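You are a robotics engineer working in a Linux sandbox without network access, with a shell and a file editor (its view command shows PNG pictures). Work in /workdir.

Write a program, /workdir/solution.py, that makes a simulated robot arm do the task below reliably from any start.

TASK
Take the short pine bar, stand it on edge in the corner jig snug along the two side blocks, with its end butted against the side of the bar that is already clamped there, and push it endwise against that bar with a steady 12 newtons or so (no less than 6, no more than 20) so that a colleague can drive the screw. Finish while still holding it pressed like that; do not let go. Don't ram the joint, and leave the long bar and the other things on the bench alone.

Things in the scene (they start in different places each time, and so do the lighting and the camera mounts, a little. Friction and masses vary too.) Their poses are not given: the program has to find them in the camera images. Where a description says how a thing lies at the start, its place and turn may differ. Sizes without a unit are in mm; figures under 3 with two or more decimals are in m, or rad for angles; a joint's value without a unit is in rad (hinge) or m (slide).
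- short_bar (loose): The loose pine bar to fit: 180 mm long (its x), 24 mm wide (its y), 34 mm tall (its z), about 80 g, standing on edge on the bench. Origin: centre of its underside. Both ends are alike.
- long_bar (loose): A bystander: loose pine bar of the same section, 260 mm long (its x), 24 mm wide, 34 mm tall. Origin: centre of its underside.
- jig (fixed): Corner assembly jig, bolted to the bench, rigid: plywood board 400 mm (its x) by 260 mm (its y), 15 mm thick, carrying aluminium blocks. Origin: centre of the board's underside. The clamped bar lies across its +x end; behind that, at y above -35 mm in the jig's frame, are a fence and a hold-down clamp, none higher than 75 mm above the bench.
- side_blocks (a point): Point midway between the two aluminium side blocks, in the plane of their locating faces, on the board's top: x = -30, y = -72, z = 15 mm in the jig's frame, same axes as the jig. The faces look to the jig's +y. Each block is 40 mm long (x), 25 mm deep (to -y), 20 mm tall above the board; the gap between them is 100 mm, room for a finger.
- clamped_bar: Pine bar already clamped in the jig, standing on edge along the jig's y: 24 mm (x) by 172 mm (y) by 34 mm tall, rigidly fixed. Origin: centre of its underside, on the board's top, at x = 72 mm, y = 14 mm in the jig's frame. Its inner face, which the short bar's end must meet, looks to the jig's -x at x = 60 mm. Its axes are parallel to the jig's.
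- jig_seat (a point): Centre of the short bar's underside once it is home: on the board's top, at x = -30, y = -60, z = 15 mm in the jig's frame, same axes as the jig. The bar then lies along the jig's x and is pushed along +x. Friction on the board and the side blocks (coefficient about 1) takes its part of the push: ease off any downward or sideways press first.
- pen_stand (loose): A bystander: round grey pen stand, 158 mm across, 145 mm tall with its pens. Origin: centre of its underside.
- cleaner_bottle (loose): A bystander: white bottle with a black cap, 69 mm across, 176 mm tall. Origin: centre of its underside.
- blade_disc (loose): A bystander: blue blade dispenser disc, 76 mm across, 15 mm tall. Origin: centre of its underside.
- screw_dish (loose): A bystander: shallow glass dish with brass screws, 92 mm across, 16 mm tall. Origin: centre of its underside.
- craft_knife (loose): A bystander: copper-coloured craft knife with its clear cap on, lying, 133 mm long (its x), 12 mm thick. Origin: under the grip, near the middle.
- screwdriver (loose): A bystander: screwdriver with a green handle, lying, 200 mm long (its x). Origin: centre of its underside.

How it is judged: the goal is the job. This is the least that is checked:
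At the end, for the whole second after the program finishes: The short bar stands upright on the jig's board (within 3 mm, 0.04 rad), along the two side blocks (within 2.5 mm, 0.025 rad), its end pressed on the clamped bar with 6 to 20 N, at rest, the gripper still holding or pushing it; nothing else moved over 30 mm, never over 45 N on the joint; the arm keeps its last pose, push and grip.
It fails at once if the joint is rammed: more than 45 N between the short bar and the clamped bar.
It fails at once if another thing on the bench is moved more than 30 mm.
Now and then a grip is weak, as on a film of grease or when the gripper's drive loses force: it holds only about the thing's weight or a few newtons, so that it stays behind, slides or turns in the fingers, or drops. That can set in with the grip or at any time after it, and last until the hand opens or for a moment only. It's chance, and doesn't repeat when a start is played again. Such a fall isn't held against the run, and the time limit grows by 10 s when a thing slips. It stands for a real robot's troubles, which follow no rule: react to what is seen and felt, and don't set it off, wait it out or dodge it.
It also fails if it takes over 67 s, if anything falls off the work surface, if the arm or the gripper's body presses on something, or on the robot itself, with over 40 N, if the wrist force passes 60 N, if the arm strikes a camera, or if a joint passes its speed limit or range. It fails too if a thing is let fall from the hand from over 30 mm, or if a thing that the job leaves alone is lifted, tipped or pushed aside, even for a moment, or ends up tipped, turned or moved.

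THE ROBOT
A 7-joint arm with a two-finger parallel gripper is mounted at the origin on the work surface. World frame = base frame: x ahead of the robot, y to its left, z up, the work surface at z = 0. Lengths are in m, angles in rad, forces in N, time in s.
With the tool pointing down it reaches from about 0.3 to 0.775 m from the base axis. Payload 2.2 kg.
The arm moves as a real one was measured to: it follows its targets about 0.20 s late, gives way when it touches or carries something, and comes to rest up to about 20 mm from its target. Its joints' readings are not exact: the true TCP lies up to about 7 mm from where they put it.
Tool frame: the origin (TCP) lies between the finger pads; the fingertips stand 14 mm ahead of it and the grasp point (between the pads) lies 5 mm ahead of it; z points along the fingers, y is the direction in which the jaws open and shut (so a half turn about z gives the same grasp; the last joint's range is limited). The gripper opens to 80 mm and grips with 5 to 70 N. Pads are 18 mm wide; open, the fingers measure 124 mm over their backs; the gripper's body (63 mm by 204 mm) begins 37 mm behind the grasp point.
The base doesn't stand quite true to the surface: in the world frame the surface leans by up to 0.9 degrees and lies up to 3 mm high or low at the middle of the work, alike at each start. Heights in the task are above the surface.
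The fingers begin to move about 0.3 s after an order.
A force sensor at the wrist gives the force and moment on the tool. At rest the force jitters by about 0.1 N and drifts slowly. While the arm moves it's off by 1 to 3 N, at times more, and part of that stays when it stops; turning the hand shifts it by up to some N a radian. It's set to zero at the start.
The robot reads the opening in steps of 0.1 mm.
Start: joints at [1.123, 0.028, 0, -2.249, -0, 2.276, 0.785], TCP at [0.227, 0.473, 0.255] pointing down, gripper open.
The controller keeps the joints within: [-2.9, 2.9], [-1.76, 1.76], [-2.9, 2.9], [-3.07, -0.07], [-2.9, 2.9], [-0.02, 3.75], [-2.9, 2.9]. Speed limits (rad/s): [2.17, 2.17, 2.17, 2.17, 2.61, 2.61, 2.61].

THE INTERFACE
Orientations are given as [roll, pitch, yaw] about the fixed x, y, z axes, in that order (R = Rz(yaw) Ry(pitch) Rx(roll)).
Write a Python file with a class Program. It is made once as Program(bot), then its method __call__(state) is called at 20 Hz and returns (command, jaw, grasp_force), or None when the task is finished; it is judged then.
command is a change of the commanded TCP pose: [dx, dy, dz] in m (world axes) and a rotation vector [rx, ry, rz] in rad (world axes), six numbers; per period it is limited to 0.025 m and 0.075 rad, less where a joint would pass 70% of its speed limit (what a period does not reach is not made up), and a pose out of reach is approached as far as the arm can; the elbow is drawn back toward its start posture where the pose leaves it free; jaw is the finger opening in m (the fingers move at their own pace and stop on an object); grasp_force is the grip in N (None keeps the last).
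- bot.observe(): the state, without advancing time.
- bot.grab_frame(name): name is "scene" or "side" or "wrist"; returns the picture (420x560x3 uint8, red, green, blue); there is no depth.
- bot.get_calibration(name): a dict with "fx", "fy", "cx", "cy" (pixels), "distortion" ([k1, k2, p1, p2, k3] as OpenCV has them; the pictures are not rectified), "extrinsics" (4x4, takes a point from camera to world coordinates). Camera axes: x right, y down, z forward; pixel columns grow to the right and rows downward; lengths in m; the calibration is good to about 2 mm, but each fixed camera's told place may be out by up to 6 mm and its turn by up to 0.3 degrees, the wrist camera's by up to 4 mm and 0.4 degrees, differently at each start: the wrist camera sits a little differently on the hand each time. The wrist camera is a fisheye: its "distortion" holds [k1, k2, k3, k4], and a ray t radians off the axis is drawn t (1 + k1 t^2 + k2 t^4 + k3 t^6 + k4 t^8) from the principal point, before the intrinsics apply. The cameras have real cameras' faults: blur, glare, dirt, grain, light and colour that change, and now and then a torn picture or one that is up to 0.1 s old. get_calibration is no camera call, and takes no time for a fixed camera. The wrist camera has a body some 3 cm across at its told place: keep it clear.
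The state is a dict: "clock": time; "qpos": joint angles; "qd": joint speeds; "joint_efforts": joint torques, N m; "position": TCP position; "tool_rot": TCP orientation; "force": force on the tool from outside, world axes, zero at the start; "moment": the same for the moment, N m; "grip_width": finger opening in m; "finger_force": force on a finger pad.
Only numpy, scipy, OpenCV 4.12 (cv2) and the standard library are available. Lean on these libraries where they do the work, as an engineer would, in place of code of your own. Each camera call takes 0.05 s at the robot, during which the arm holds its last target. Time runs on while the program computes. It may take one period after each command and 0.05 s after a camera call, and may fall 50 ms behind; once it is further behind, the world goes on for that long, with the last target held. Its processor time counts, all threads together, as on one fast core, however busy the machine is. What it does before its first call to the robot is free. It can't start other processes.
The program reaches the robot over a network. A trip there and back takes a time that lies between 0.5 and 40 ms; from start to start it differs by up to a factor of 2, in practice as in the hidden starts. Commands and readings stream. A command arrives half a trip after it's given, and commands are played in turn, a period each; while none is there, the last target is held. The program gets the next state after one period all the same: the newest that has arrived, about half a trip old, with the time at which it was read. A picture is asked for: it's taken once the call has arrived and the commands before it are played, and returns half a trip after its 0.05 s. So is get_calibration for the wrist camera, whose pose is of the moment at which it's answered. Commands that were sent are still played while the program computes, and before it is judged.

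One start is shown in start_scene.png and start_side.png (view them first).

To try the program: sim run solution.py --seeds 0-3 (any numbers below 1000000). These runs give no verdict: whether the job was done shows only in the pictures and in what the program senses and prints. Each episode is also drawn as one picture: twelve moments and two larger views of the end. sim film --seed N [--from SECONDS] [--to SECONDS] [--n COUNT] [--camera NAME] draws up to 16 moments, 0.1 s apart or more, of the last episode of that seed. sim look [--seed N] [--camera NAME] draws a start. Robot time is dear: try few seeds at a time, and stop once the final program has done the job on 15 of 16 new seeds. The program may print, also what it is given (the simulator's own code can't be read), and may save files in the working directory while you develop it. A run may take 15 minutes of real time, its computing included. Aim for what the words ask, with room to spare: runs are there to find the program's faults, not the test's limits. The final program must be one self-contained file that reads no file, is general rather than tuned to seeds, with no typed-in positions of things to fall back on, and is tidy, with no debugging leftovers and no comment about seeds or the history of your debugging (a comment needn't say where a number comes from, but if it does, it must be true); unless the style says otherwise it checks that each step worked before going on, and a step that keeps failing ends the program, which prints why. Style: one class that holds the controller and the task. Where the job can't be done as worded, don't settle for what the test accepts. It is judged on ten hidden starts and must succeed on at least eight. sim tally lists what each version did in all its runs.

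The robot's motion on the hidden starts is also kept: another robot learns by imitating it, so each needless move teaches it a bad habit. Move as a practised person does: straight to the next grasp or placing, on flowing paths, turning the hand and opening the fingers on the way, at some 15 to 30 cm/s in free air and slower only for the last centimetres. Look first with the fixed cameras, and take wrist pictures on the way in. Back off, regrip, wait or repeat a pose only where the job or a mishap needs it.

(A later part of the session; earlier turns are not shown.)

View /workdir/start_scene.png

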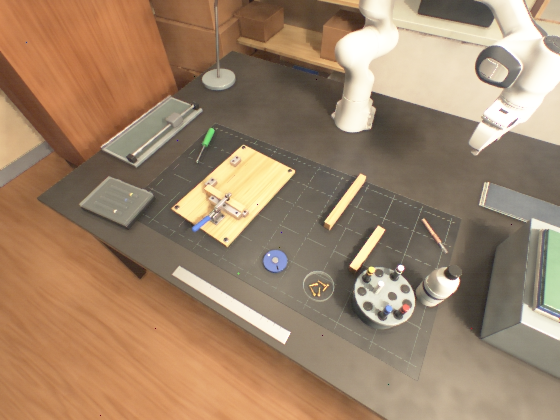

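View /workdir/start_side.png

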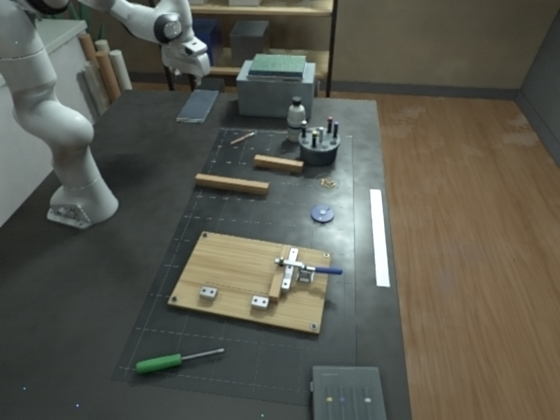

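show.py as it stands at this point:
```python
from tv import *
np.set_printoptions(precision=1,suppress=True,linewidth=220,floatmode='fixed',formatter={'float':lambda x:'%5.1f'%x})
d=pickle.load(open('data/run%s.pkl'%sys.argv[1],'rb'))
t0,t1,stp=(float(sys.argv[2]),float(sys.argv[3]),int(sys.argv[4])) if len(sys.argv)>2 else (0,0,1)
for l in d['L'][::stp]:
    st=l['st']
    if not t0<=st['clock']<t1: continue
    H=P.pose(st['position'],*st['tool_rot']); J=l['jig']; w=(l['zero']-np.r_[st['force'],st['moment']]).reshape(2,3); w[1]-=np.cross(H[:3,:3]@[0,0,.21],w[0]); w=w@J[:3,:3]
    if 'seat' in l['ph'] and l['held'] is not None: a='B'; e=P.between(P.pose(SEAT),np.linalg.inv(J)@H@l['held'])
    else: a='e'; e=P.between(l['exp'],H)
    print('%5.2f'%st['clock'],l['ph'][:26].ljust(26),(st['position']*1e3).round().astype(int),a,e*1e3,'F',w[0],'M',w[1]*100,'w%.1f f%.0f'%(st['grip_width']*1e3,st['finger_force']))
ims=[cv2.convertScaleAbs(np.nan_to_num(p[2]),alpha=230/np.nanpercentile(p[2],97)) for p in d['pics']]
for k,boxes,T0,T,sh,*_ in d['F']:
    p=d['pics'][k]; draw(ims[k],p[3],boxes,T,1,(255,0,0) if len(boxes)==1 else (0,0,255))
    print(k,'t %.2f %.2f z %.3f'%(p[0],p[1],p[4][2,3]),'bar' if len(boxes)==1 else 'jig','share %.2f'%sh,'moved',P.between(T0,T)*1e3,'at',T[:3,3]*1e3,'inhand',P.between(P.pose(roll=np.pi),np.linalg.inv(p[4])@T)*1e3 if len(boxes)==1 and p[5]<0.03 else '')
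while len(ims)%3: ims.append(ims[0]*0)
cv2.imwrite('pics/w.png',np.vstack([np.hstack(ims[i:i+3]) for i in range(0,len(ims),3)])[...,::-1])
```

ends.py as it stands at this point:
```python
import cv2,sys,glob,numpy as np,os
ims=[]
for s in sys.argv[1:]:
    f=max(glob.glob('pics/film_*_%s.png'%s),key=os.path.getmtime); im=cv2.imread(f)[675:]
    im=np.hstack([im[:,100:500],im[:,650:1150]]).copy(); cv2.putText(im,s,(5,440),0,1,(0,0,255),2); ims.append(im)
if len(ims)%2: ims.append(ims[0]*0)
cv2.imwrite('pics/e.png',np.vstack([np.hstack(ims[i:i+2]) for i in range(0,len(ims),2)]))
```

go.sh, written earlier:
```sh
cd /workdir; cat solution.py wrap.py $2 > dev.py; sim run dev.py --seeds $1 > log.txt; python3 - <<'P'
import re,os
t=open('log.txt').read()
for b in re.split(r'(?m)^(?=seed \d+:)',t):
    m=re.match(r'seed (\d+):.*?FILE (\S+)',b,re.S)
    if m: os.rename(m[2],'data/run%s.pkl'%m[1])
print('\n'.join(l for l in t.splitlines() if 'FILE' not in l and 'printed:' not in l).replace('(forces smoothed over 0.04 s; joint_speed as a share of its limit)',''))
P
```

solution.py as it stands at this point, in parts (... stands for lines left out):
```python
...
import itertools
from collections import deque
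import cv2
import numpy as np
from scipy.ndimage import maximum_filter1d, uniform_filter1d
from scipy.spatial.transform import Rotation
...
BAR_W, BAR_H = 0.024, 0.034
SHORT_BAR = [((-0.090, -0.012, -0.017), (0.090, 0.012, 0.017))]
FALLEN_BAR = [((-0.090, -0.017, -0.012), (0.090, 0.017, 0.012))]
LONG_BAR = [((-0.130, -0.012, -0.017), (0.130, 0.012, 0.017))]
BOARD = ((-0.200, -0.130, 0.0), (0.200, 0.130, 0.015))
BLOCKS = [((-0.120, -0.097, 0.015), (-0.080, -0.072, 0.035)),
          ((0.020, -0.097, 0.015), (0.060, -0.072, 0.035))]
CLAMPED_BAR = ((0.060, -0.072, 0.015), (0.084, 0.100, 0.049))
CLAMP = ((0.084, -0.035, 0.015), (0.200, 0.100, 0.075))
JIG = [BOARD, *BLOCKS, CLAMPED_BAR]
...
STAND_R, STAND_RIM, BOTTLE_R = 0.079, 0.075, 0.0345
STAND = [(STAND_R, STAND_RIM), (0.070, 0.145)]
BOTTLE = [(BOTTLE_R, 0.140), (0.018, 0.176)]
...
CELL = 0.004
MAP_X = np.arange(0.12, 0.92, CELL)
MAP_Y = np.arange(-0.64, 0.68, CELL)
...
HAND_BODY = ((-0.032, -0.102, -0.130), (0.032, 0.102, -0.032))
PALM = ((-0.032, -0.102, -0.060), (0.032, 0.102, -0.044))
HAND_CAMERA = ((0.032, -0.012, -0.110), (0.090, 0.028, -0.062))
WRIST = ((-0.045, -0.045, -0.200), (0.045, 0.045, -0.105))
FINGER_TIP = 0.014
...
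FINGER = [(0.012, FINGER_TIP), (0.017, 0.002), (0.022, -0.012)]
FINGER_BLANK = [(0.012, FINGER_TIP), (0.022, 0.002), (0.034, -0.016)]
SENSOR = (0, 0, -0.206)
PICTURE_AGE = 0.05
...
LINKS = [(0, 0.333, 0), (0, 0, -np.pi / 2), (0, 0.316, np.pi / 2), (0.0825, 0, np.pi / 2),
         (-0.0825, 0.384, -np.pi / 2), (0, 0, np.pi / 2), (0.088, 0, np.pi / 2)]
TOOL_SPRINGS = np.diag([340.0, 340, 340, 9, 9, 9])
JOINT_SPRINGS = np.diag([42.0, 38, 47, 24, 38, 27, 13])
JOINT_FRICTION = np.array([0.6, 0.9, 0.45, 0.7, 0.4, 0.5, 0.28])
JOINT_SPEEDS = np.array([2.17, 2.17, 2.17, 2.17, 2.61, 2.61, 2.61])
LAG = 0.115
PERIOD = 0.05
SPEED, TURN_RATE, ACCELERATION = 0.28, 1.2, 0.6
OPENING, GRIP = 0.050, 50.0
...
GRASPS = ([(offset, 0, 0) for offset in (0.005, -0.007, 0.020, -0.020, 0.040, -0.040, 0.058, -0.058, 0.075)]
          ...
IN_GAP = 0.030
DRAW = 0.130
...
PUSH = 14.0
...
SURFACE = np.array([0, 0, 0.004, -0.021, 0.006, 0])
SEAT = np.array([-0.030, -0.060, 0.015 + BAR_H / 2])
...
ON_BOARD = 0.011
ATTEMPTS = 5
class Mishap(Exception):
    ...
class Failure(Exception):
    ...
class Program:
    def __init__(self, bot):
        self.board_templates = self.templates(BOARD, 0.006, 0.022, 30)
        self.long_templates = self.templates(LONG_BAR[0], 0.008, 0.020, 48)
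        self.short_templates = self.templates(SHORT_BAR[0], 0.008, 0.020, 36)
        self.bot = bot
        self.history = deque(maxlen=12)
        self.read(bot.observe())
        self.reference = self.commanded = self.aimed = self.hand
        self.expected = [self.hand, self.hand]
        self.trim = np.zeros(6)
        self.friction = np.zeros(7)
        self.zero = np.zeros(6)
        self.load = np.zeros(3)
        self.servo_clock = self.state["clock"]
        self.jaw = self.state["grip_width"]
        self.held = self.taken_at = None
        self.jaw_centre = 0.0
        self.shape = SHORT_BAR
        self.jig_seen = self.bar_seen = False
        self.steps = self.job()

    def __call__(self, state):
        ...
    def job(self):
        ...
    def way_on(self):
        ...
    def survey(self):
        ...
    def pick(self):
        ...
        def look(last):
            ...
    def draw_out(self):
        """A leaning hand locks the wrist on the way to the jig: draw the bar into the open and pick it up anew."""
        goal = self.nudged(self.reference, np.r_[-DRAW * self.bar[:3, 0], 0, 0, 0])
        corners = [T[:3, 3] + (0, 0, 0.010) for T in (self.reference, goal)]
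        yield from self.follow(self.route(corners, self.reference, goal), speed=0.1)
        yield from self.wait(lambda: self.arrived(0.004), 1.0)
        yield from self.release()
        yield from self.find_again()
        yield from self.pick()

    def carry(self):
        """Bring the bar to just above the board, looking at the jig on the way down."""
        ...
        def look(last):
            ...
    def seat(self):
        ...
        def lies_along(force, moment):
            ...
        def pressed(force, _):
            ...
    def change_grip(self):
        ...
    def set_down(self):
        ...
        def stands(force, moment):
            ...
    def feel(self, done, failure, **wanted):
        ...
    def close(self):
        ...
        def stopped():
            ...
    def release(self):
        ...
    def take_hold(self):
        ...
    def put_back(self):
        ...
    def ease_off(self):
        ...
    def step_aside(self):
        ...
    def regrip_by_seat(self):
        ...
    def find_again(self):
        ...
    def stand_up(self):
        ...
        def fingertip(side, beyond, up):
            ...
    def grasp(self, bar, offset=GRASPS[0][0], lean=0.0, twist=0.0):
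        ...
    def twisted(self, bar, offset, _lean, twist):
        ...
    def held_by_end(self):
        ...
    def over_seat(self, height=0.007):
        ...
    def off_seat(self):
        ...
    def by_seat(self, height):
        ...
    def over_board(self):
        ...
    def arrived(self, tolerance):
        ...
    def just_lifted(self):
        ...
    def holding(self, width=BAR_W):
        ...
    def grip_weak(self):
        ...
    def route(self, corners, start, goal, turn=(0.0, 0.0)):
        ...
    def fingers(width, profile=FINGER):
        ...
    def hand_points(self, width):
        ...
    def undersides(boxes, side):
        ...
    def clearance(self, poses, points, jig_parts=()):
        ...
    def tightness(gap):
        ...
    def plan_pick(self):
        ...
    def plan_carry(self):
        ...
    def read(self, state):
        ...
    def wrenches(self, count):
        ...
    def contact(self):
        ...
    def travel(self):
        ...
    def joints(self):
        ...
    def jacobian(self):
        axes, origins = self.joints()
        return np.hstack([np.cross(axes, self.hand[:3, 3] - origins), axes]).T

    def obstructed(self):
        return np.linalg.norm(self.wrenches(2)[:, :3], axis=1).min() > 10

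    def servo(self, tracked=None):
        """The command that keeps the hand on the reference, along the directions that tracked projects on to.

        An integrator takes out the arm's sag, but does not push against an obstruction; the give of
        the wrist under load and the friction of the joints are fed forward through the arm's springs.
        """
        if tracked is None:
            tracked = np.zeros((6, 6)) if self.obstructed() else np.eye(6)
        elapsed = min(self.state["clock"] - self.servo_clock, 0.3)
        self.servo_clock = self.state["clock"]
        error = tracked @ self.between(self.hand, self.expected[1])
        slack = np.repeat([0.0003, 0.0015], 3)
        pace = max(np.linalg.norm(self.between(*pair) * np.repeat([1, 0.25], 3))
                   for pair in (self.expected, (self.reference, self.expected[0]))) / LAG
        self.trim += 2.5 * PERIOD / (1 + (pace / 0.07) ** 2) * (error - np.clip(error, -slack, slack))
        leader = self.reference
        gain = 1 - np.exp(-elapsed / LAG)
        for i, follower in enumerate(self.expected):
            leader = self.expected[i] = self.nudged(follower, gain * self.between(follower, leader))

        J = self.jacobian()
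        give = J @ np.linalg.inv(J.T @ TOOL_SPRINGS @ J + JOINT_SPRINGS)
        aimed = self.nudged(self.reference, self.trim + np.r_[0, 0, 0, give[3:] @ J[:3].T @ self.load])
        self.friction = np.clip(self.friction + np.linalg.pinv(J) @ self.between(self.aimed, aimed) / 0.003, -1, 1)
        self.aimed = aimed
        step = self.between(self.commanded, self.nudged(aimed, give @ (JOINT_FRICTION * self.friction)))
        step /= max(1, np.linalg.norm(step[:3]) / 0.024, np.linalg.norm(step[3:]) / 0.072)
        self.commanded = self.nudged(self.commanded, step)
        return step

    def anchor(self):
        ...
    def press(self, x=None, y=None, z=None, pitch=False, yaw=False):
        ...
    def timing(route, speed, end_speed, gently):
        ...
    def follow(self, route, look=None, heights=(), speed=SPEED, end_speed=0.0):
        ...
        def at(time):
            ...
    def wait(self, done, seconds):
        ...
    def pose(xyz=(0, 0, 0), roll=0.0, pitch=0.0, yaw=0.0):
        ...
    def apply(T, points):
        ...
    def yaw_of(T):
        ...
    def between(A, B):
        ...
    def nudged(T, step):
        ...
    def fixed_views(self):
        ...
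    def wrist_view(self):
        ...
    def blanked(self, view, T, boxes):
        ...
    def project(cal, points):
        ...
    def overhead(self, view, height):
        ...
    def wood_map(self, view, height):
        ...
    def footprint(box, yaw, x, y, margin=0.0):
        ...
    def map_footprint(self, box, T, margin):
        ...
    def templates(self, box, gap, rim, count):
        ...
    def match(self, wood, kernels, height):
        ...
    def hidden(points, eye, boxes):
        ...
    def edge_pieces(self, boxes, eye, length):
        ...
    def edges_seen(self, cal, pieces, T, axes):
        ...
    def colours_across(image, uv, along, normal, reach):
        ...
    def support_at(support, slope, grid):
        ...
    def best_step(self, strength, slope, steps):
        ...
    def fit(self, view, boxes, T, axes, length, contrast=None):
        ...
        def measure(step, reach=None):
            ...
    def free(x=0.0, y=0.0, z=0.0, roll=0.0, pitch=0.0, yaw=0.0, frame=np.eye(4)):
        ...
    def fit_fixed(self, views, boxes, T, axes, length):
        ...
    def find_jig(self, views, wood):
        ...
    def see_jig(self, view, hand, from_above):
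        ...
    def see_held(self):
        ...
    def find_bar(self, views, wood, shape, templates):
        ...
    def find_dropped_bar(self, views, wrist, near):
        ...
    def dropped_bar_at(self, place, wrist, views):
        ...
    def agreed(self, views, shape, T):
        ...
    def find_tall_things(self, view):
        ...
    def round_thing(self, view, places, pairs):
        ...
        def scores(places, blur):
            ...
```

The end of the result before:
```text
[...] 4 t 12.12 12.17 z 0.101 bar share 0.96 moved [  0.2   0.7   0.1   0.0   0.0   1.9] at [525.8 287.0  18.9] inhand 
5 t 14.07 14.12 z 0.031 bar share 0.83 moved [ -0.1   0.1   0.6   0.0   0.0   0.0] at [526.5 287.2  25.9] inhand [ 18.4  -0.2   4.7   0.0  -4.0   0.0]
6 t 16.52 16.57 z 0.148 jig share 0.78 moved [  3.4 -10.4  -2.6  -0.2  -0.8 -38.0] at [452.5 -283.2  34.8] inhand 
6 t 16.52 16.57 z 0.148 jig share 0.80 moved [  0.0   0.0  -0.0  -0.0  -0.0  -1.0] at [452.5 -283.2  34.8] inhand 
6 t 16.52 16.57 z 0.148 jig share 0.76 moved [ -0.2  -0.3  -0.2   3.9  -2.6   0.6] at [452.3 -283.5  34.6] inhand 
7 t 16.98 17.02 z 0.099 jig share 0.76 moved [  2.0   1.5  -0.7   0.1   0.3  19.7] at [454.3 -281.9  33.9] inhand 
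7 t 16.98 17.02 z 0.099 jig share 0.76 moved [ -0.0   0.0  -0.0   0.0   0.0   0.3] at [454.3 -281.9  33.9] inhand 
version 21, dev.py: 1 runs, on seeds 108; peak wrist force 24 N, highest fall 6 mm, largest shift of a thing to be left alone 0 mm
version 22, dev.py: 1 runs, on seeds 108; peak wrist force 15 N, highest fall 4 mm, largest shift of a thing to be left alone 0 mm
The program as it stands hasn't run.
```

```bash
cd /workdir && python3 - <<'P'
s=open('solution.py').read()
def rep(a,b):
    global s
    assert s.count(a)==1,(s.count(a),a)
    s=s.replace(a,b)
rep('''        self.reference = self.commanded = self.aimed = self.hand
        self.expected = [self.hand, self.hand]
        self.trim = np.zeros(6)
        self.friction = np.zeros(7)
        self.zero = np.zeros(6)
        self.load = np.zeros(3)
        self.servo_clock = self.state["clock"]
''','''        self.start_servo()
        self.zero = np.zeros(6)
''')
rep('''    def servo(self, tracked=None):''','''    def start_servo(self):
        """Count commands from the present pose."""
        self.reference = self.commanded = self.aimed = self.hand
        self.expected = [self.hand, self.hand]
        self.trim, self.friction, self.load = np.zeros(6), np.zeros(7), np.zeros(3)
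        self.servo_clock = self.state["clock"]

    def servo(self, tracked=None):''')
rep('''        yield from self.find_again()
        yield from self.pick()
''','''        yield from self.find_again()
        # Near its joints' limits the arm drops parts of commands.
        self.start_servo()
        yield from self.pick()
''')
rep('"""A leaning hand locks the wrist on the way to the jig: draw the bar into the open and pick it up anew."""','"""The wrist cannot keep a leaning hand as far as the jig: draw the bar into the open and pick it up anew."""')
open('solution.py','w').write(s)
P
awk 'length>120{print FILENAME":"FNR": "length}' solution.py; bash go.sh 108,203,223;  python3 show.py 108 10 19 6| grep -v ' t '; python3 show.py 223 4 16 5; sim tally | tail -2; python3 ends.py 108 203 223 214
```

View /workdir/pics/e.png

```text
seed 108: ran (22.54 s, 1.07 s of it while the program computed)
  peaks : {'wrist_N': 14.85, 'joint_speed': 0.68}
    The bar is home, pressed with 13.2 N.
    end F,M [13.8 -0.6 -2.2] [ -9.  -24.5  -0.5] bar-seat [ 2.9  1.7  4.8 -0.1  4.3 -4.1]
seed 203: ran (13.54 s, 0.95 s of it while the program computed)
  peaks : {'wrist_N': 17.02, 'joint_speed': 0.25}
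    The bar is home, pressed with 13.3 N.
    end F,M [13.2 -1.7 -1.2] [  7.8 -19.1  -8.3] bar-seat [-0.4  0.5  5.   6.6 -1.1  5.1]
seed 223: ran (18.56 s, 0.58 s of it while the program computed)
  peaks : {'wrist_N': 16.34, 'joint_speed': 0.4}
    The bar is home, pressed with 13.7 N.
    end F,M [13.7 -1.8 -1.9] [  8.2   5.6 -14.2] bar-seat [ 4.8  0.4  0.5 -0.2  1.9 22.4]
seed 108 drawn, picture: /workdir/pics/film_71_108.png
seed 203 drawn, picture: /workdir/pics/film_71_203.png
seed 223 drawn, picture: /workdir/pics/film_71_223.png
3 run
10.02 pick:187/draw_out:196/find [476 236 227] e [ 13.8   0.6  10.6  36.3  35.2 -70.9] F [ -1.3  -0.2  -0.7] M [  9.2 -16.0  -2.3] w50.0 f0
11.17 pick:187/draw_out:199/pick [471 234 221] e [ -2.7  -3.9   5.4  -2.7  -6.8  -1.4] F [ -0.6   0.2  -0.3] M [  0.5  -7.5  -0.8] w50.0 f0
11.47 pick:187/draw_out:199/pick [481 242 207] e [-13.1 -10.6  19.4 -10.7 -27.0  -6.2] F [ -0.1   0.2  -1.4] M [  3.4  -6.0   0.8] w50.0 f0
11.77 pick:187/draw_out:199/pick [505 258 153] e [ -6.4  -6.1  18.3  -6.3 -24.7  -4.2] F [ -2.6  -0.9  -0.5] M [ 15.5 -50.7  -0.5] w50.0 f0
12.18 pick:187/draw_out:199/pick [512 265  85] e [ -3.5  -4.7   2.5  -4.0  -9.8  -0.1] F [ -0.5   0.3   0.5] M [ -7.0 -10.2   0.1] w50.0 f0
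12.47 pick:187/draw_out:199/pick [511 269  62] e [ -3.3  -2.5   6.1  -4.8 -12.8   1.9] F [  0.0   0.7   1.0] M [-15.8  -0.9   0.3] w50.0 f0
12.78 pick:187/draw_out:199/pick [512 269  39] e [ -2.4  -2.6   2.5  -8.7 -12.9   4.0] F [ -0.9   0.2   0.4] M [ -6.6 -18.8   0.1] w50.0 f0
13.07 pick:187/draw_out:199/pick [514 270  26] e [ -0.7  -1.6  -0.7  -9.9 -11.2   0.5] F [ -0.2   0.1   0.9] M [ -5.7  -5.9   0.1] w50.0 f0
13.38 pick:187/draw_out:199/pick [516 272  27] e [  2.0   0.2   1.1   7.1  -3.2  -4.0] F [ -0.4   0.1  -0.0] M [ -4.2  -7.9  -0.4] w43.8 f0
13.68 carry:215                  [517 272  26] e [  2.4   0.3   0.2   3.3  -4.2  -2.4] F [  0.1   0.7  -3.5] M [ -2.6  -9.9   0.2] w23.8 f50
13.97 carry:215                  [516 275  31] e [  1.4   2.9 -23.6   3.9  -2.3   1.6] F [ -0.2  -0.2   0.7] M [  6.7  -5.7  -1.2] w23.8 f50
14.33 carry:215                  [521 274  83] e [  7.2   6.0 -16.4   3.3  -0.3  10.3] F [ -0.2  -0.3  -0.8] M [  2.9  -2.7  -0.2] w23.8 f50
14.63 carry:215                  [518 251 135] e [ 11.1  19.6  -2.5  -3.7  -6.8  28.0] F [  0.7  -0.2  -1.3] M [  1.9  10.2  -0.6] w23.8 f50
14.93 carry:215                  [506 176 152] e [ 11.7  16.0  -0.4 -17.8   2.6  26.6] F [ -0.9   0.4   1.5] M [ -0.7 -17.7   0.8] w23.8 f50
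15.23 carry:215                  [489  88 153] e [  8.7   9.4  -2.0 -23.5  10.9  28.8] F [  2.3   1.5  -1.9] M [-33.4  48.1  -0.5] w23.8 f50
15.53 carry:215                  [470   5 153] e [  5.0   8.9  -1.6 -23.3  15.8  33.5] F [ -1.0  -0.0   1.5] M [  1.0 -19.8   1.0] w23.8 f50
15.83 carry:215                  [452 -76 155] e [  1.7  10.6  -0.2 -20.0  17.6  24.4] F [ -0.8  -1.2  -0.7] M [ 24.9 -16.1   0.4] w23.8 f50
16.13 carry:215                  [ 433 -155  156] e [ -3.2  13.5   3.1 -21.0  19.4  19.4] F [  1.1   1.1  -0.2] M [-22.6  19.2  -0.0] w23.8 f50
16.43 carry:215                  [ 418 -230  148] e [ -6.0  15.4  18.6 -19.7  18.8  18.0] F [ -0.9   0.4   1.4] M [  1.6 -18.4   0.7] w23.8 f50
16.78 carry:215                  [ 418 -264  112] e [ -9.3   2.4  11.6 -20.6  22.2   1.1] F [ -0.5  -0.3   0.5] M [ -0.2  -8.5   0.0] w23.8 f50
17.13 carry:215                  [ 427 -265   75] e [ -2.6   6.0   2.9 -18.1  24.9   1.5] F [ -1.6  -0.5  -0.0] M [ 10.2 -33.6  -0.4] w23.8 f50
17.43 carry:215                  [ 429 -267   56] e [ -1.5   4.0   1.7 -12.5  17.2   3.1] F [ -0.1   0.0  -0.5] M [  1.0  -1.8   0.5] w23.8 f50
17.73 seat:243/set_down:265/feel [ 429 -269   45] B [ -8.2   8.4   4.5  -7.4  11.6   2.1] F [  0.8   0.5  -1.2] M [-13.1   8.2   0.1] w23.8 f50
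18.03 seat:246/feel:282          [ 431 -272   45] B [ -6.3   5.9   4.8  -2.3   6.5  -0.1] F [  0.5  -0.3  -1.8] M [  2.2  -3.4   1.3] w23.8 f50
18.33 seat:246/feel:282          [ 430 -276   46] B [ -6.4   1.3   5.5  -0.1   5.1  -3.5] F [  0.2  -2.4  -0.5] M [ -6.0   5.0   7.5] w23.8 f50
18.63 seat:247/feel:282          [ 430 -277   45] B [ -6.4   1.2   4.4   2.0   6.0  -3.6] F [  2.9  -4.8  -5.6] M [-22.5  -7.3  10.2] w23.7 f50
18.93 seat:247/feel:282          [ 434 -277   47] B [ -2.7   1.4   6.2  -0.6   7.1  -5.3] F [  0.1  -1.8  -0.0] M [ -1.4 -10.7  -7.9] w23.8 f50
 4.00 pick:175/follow:679        [528 349  39] e [ -1.9  -1.3   1.0  -4.2   7.6  11.3] F [  1.6   0.0   0.2] M [ -5.0  43.4   0.6] w50.0 f0
 4.25 pick:181/close:297/wait:68 [528 351  28] e [ -1.5   0.1  -1.5   1.8   7.9  -0.0] F [  0.3   0.1  -0.6] M [ -7.4  13.8   2.6] w50.0 f0
 4.50 pick:181/close:297/wait:68 [529 352  26] e [ -0.5   1.2  -0.8   2.8   3.6  -9.5] F [  0.3  -0.3  -0.0] M [  2.9  12.9  -0.5] w50.0 f0
 4.75 pick:181/close:297/wait:68 [530 352  26] e [  0.2   1.3  -0.3  -1.9  -2.7   1.4] F [  0.4   0.2   0.1] M [ -9.2  14.2   2.1] w29.4 f0
 5.00 carry:215                  [531 351  26] e [  1.1   0.7  -3.5   0.1  -3.0   6.3] F [ -0.0   0.1   0.5] M [ -1.6  -2.1  -1.1] w23.8 f50
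 5.30 carry:215                  [534 352  42] e [  4.0   2.0 -18.3  -5.9  -9.7  -4.5] F [  0.3  -0.2   0.3] M [  3.6   2.9   0.2] w23.8 f50
 5.55 carry:215                  [536 355  85] e [  7.6   9.3 -14.9  -7.7 -12.8 -14.2] F [ -0.8  -1.0  -2.2] M [ 16.9 -15.1   0.2] w23.8 f50
 5.80 carry:215                  [535 340 130] e [ 14.0  20.0  -2.9   0.6 -17.5 -29.0] F [  0.6   0.1   1.6] M [ -6.8  18.7  -0.5] w23.8 f50
 6.05 carry:215                  [523 286 149] e [ 17.8  20.4  -0.8  -4.9  -4.8 -39.8] F [  0.1  -0.5   0.7] M [ 16.0   2.0  -0.1] w23.8 f50
 6.30 carry:215                  [504 216 153] e [ 17.0  14.9  -1.5  -4.8   3.0 -44.2] F [ -2.8   2.4  -1.5] M [-44.0 -59.5   0.2] w23.8 f50
 6.55 carry:215                  [481 147 152] e [ 13.7  12.3  -2.8  -4.8   6.0 -45.1] F [  0.4  -0.7  -1.4] M [ 16.0   6.2  -0.1] w23.8 f50
 6.80 carry:215                  [459  78 153] e [ 10.8  10.9  -2.0  -3.1   6.9 -45.1] F [ -0.1   1.4   0.2] M [-29.5  -3.9  -0.7] w23.8 f50
 7.05 carry:215                  [437  10 154] e [  7.9   9.9  -0.9  -0.3   6.9 -44.2] F [ -0.4  -0.4   0.5] M [  8.5  -8.5   0.5] w23.8 f50
 7.30 carry:215                  [414 -57 155] e [  4.9  10.3   0.3   4.2   5.6 -42.0] F [  0.3   0.4  -0.4] M [ -6.0   4.4   0.9] w23.8 f50
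 7.55 carry:215                  [ 392 -123  156] e [  2.3  11.9   1.6  10.0   2.2 -38.7] F [ -0.4  -0.1   0.4] M [  3.7  -9.0  -0.0] w23.8 f50
 7.80 carry:215                  [ 369 -186  156] e [ -2.0  14.9   6.4  12.3  -2.3 -29.4] F [  0.6  -1.7  -0.5] M [ 39.7   5.1  -0.8] w23.8 f50
 8.05 carry:215                  [ 351 -242  147] e [ -3.4  15.9  21.8  17.6 -11.0 -28.0] F [ -1.2   1.0   0.7] M [-13.3 -24.5  -0.5] w23.8 f50
 8.36 carry:215                  [ 344 -270  116] e [ -7.1   4.7  13.3  13.2  -4.7  -9.6] F [ -0.5  -1.5  -0.0] M [ 26.7 -10.6  -0.1] w23.8 f50
 8.66 carry:215                  [ 349 -272   83] e [ -1.8   7.0   5.6   9.7   3.3  -3.6] F [ -0.1  -0.4   0.3] M [  5.5  -3.1   1.5] w23.8 f50
 8.91 carry:215                  [ 350 -274   66] e [ -0.8   5.6   3.4   7.7   4.9  -1.7] F [  0.2  -0.0  -0.7] M [  0.1   4.8   0.2] w23.8 f50
 9.16 seat:242/change_grip:255/s [ 350 -276   53] B [-29.1  39.2  10.4   5.6   4.5  -1.0] F [  0.1  -0.5   0.3] M [ 12.0   0.4   0.3] w23.8 f50
 9.41 seat:242/change_grip:255/s [ 350 -278   45] B [-28.2  37.0   2.8   4.9   1.7  -3.5] F [ -0.4   0.1   0.3] M [ -5.8  -4.1  -1.0] w23.8 f50
 9.66 seat:242/change_grip:255/s [ 352 -280   44] B [-26.0  35.5   2.5   3.4  -4.4  -3.3] F [  1.0   0.0  -2.7] M [  0.3   7.1   1.1] w23.8 f50
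 9.91 seat:242/change_grip:256/r [ 353 -280   44] B [-24.9  35.9   2.3  -0.9  -1.8   1.5] F [  0.3   0.3  -2.4] M [  9.5   6.2   3.2] w23.8 f50
10.16 seat:242/change_grip:256/r [ 353 -280   44] e [  0.0   0.0   0.0   0.0   0.0   0.0] F [ -0.4  -0.8  -1.2] M [ 10.6  10.4  -5.4] w23.8 f50
10.41 seat:242/change_grip:256/r [ 352 -280   44] e [ -0.8  -0.3   0.0   7.0  -5.1  -6.7] F [ -0.4  -0.5  -1.0] M [  7.4   4.5  -2.9] w23.8 f50
10.66 seat:242/change_grip:256/r [ 351 -281   44] e [ -3.5  -0.4   0.1   5.1  -1.5   1.2] F [ -0.4   0.1  -0.6] M [ -1.1  -4.1  -0.2] w39.4 f0
10.91 seat:242/change_grip:256/r [ 359 -282   46] e [ -9.9   0.5   2.4   0.4  -0.2  -0.4] F [  0.4  -0.1  -0.1] M [  1.3  10.2   0.5] w49.9 f0
11.16 seat:242/change_grip:256/r [ 383 -284   47] e [ -8.0   1.5   4.3   2.2  -4.3  -0.2] F [  0.1   0.3  -0.9] M [ -7.2   8.6   1.4] w50.0 f0
11.41 seat:242/change_grip:256/r [ 409 -287   44] e [ -5.9   2.5   3.3   3.9  -5.1   0.5] F [ -0.0   0.3  -0.9] M [ -9.3   7.8   0.7] w50.0 f0
11.66 seat:242/change_grip:256/r [ 430 -290   42] e [  1.0   1.1   1.2   3.5  -4.0   0.6] F [ -0.5  -0.6   0.5] M [ 11.2  -7.8   1.2] w50.0 f0
11.91 seat:242/change_grip:256/r [ 433 -292   39] e [  0.9   0.3  -1.7   0.4   0.2   0.8] F [ -0.1  -0.8  -0.0] M [ 15.1  -5.3  -0.2] w50.0 f0
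12.16 seat:242/change_grip:256/r [ 433 -292   39] e [  0.4   0.4  -1.7  -2.0   2.1   2.7] F [ -0.3  -0.8  -0.2] M [ 16.5  -8.8  -0.5] w34.3 f0
12.46 seat:242/change_grip:258/f [ 433 -292   39] B [-25.5  32.7   0.3  -3.4  -0.1  15.5] F [ -0.4  -1.0  -0.1] M [ 16.8  -7.7  -1.1] w23.7 f50
12.71 seat:242/change_grip:258/f [ 434 -299   40] B [-23.2  26.1   1.8   1.6   0.3   8.6] F [  0.1  -0.7   1.9] M [  9.8  -1.1   0.4] w23.7 f50
12.96 seat:243/set_down:265/feel [ 441 -318   43] B [-13.7   8.3   4.3   1.1   0.4  -7.1] F [ -0.1   0.1   0.3] M [  2.8  -1.7   0.3] w23.7 f50
13.21 seat:243/set_down:265/feel [ 446 -321   39] B [ -8.7   5.1   0.2   1.4   0.9  -5.2] F [  0.2  -0.3   1.1] M [  9.0   4.0   0.7] w23.7 f50
13.46 seat:246/feel:282          [ 448 -320   39] B [ -6.6   6.6   0.2   2.1  -1.1   2.0] F [  1.1  -0.5  -3.4] M [ 10.8 -10.8   1.5] w23.7 f50
13.71 seat:246/feel:282          [ 448 -323   39] B [ -5.9   3.9   0.1   4.0   0.1   2.1] F [ -0.5  -1.9  -2.2] M [ 23.3 -15.2   2.7] w23.7 f50
13.96 seat:246/feel:282          [ 448 -326   39] B [ -5.9   1.1   0.2   2.3   2.6   6.6] F [ -0.4  -3.9  -1.5] M [ 16.1   0.9 -21.8] w23.7 f50
14.21 seat:246/feel:282          [ 448 -327   39] B [ -6.1   0.2   0.1  -0.7   4.2  15.8] F [  0.3  -5.3  -2.3] M [ 25.0  18.5 -30.8] w23.7 f50
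14.46 seat:247/feel:282          [ 448 -327   39] B [ -6.1  -0.1   0.1   1.3   3.0  21.5] F [  1.8  -6.8  -6.1] M [ 23.0   8.9  -6.4] w23.7 f50
14.71 seat:247/feel:282          [ 448 -327   39] B [ -5.3   0.0   0.5  -0.4   3.3  22.0] F [  0.4  -2.8   1.2] M [ 14.7  -2.2  -2.2] w23.7 f50
14.96 seat:247/feel:282          [ 454 -327   40] B [  0.6   0.3   1.3  -2.0  -3.8  23.4] F [ -0.0  -1.3   0.5] M [ 14.6  -3.7   6.5] w23.7 f50
15.21 seat:247/feel:282          [ 458 -328   39] B [  4.4   0.5   0.3   4.2   4.8  23.3] F [  4.3  -0.5  -1.2] M [ 10.2  10.1  -1.6] w23.7 f50
15.46 seat:247/feel:282          [ 458 -328   39] B [  4.5   0.3   0.4   5.9   8.3  23.5] F [  7.3  -2.3  -2.1] M [ 12.3  26.5  -1.4] w23.7 f50
15.71 seat:247/feel:282          [ 458 -328   39] B [  4.6   0.4   0.4   3.7   9.4  23.2] F [ 10.5  -2.3  -3.0] M [  4.1  35.3  -3.9] w23.7 f50
15.96 seat:247/feel:282          [ 458 -328   39] B [  4.7   0.4   0.5   2.8   9.8  23.3] F [ 12.4  -1.9  -2.9] M [  2.6  35.4  -3.4] w23.7 f50
0 t 3.10 3.15 z 0.129 bar share 1.00 moved [  3.3  -3.8  -1.5  -0.1  -0.3 -13.3] at [574.1 291.4  19.5] inhand 
1 t 3.25 3.30 z 0.102 bar share 1.00 moved [  0.1  -1.5   2.8  -0.0  -0.0  -0.7] at [574.2 289.9  22.3] inhand 
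2 t 5.20 5.25 z 0.032 bar share 0.80 moved [ -1.6  -1.2  -2.1   0.0   0.0   0.0] at [576.0 289.0  26.5] inhand [ 75.6   2.0   7.2  -0.0  -3.1   0.0]
3 t 8.05 8.11 z 0.146 jig share 0.84 moved [  0.3 -10.7  -1.6  -0.1  -0.3 -16.5] at [448.8 -331.6  35.8] inhand 
3 t 8.05 8.11 z 0.146 jig share 0.84 moved [  0.0  -0.0   0.0  -0.0  -0.0  -0.3] at [448.9 -331.6  35.8] inhand 
3 t 8.05 8.11 z 0.146 jig share 0.84 moved [ -0.3  -0.4  -0.2   4.6  -3.0  -0.8] at [448.6 -332.0  35.5] inhand 
4 t 8.51 8.56 z 0.099 jig share 0.75 moved [ -0.7   1.8   0.3   0.0   0.0   1.5] at [447.9 -330.2  35.8] inhand 
4 t 8.51 8.56 z 0.099 jig share 0.78 moved [ -0.0   0.0  -0.0   0.0   0.0   0.3] at [447.9 -330.2  35.8] inhand 
5 t 12.31 12.36 z 0.039 jig share 0.67 moved [  0.3   1.2  -0.3  -0.0  -0.2 -10.1] at [448.2 -329.0  35.5] inhand 
5 t 12.31 12.36 z 0.039 jig share 0.67 moved [  0.0   0.0  -0.0  -0.0  -0.0  -0.5] at [448.3 -329.0  35.5] inhand 
version 23, dev.py: 3 runs, on seeds 108,203,223; peak wrist force 17 N, highest fall 4 mm, largest shift of a thing to be left alone 0 mm
The program as it stands hasn't run.
```

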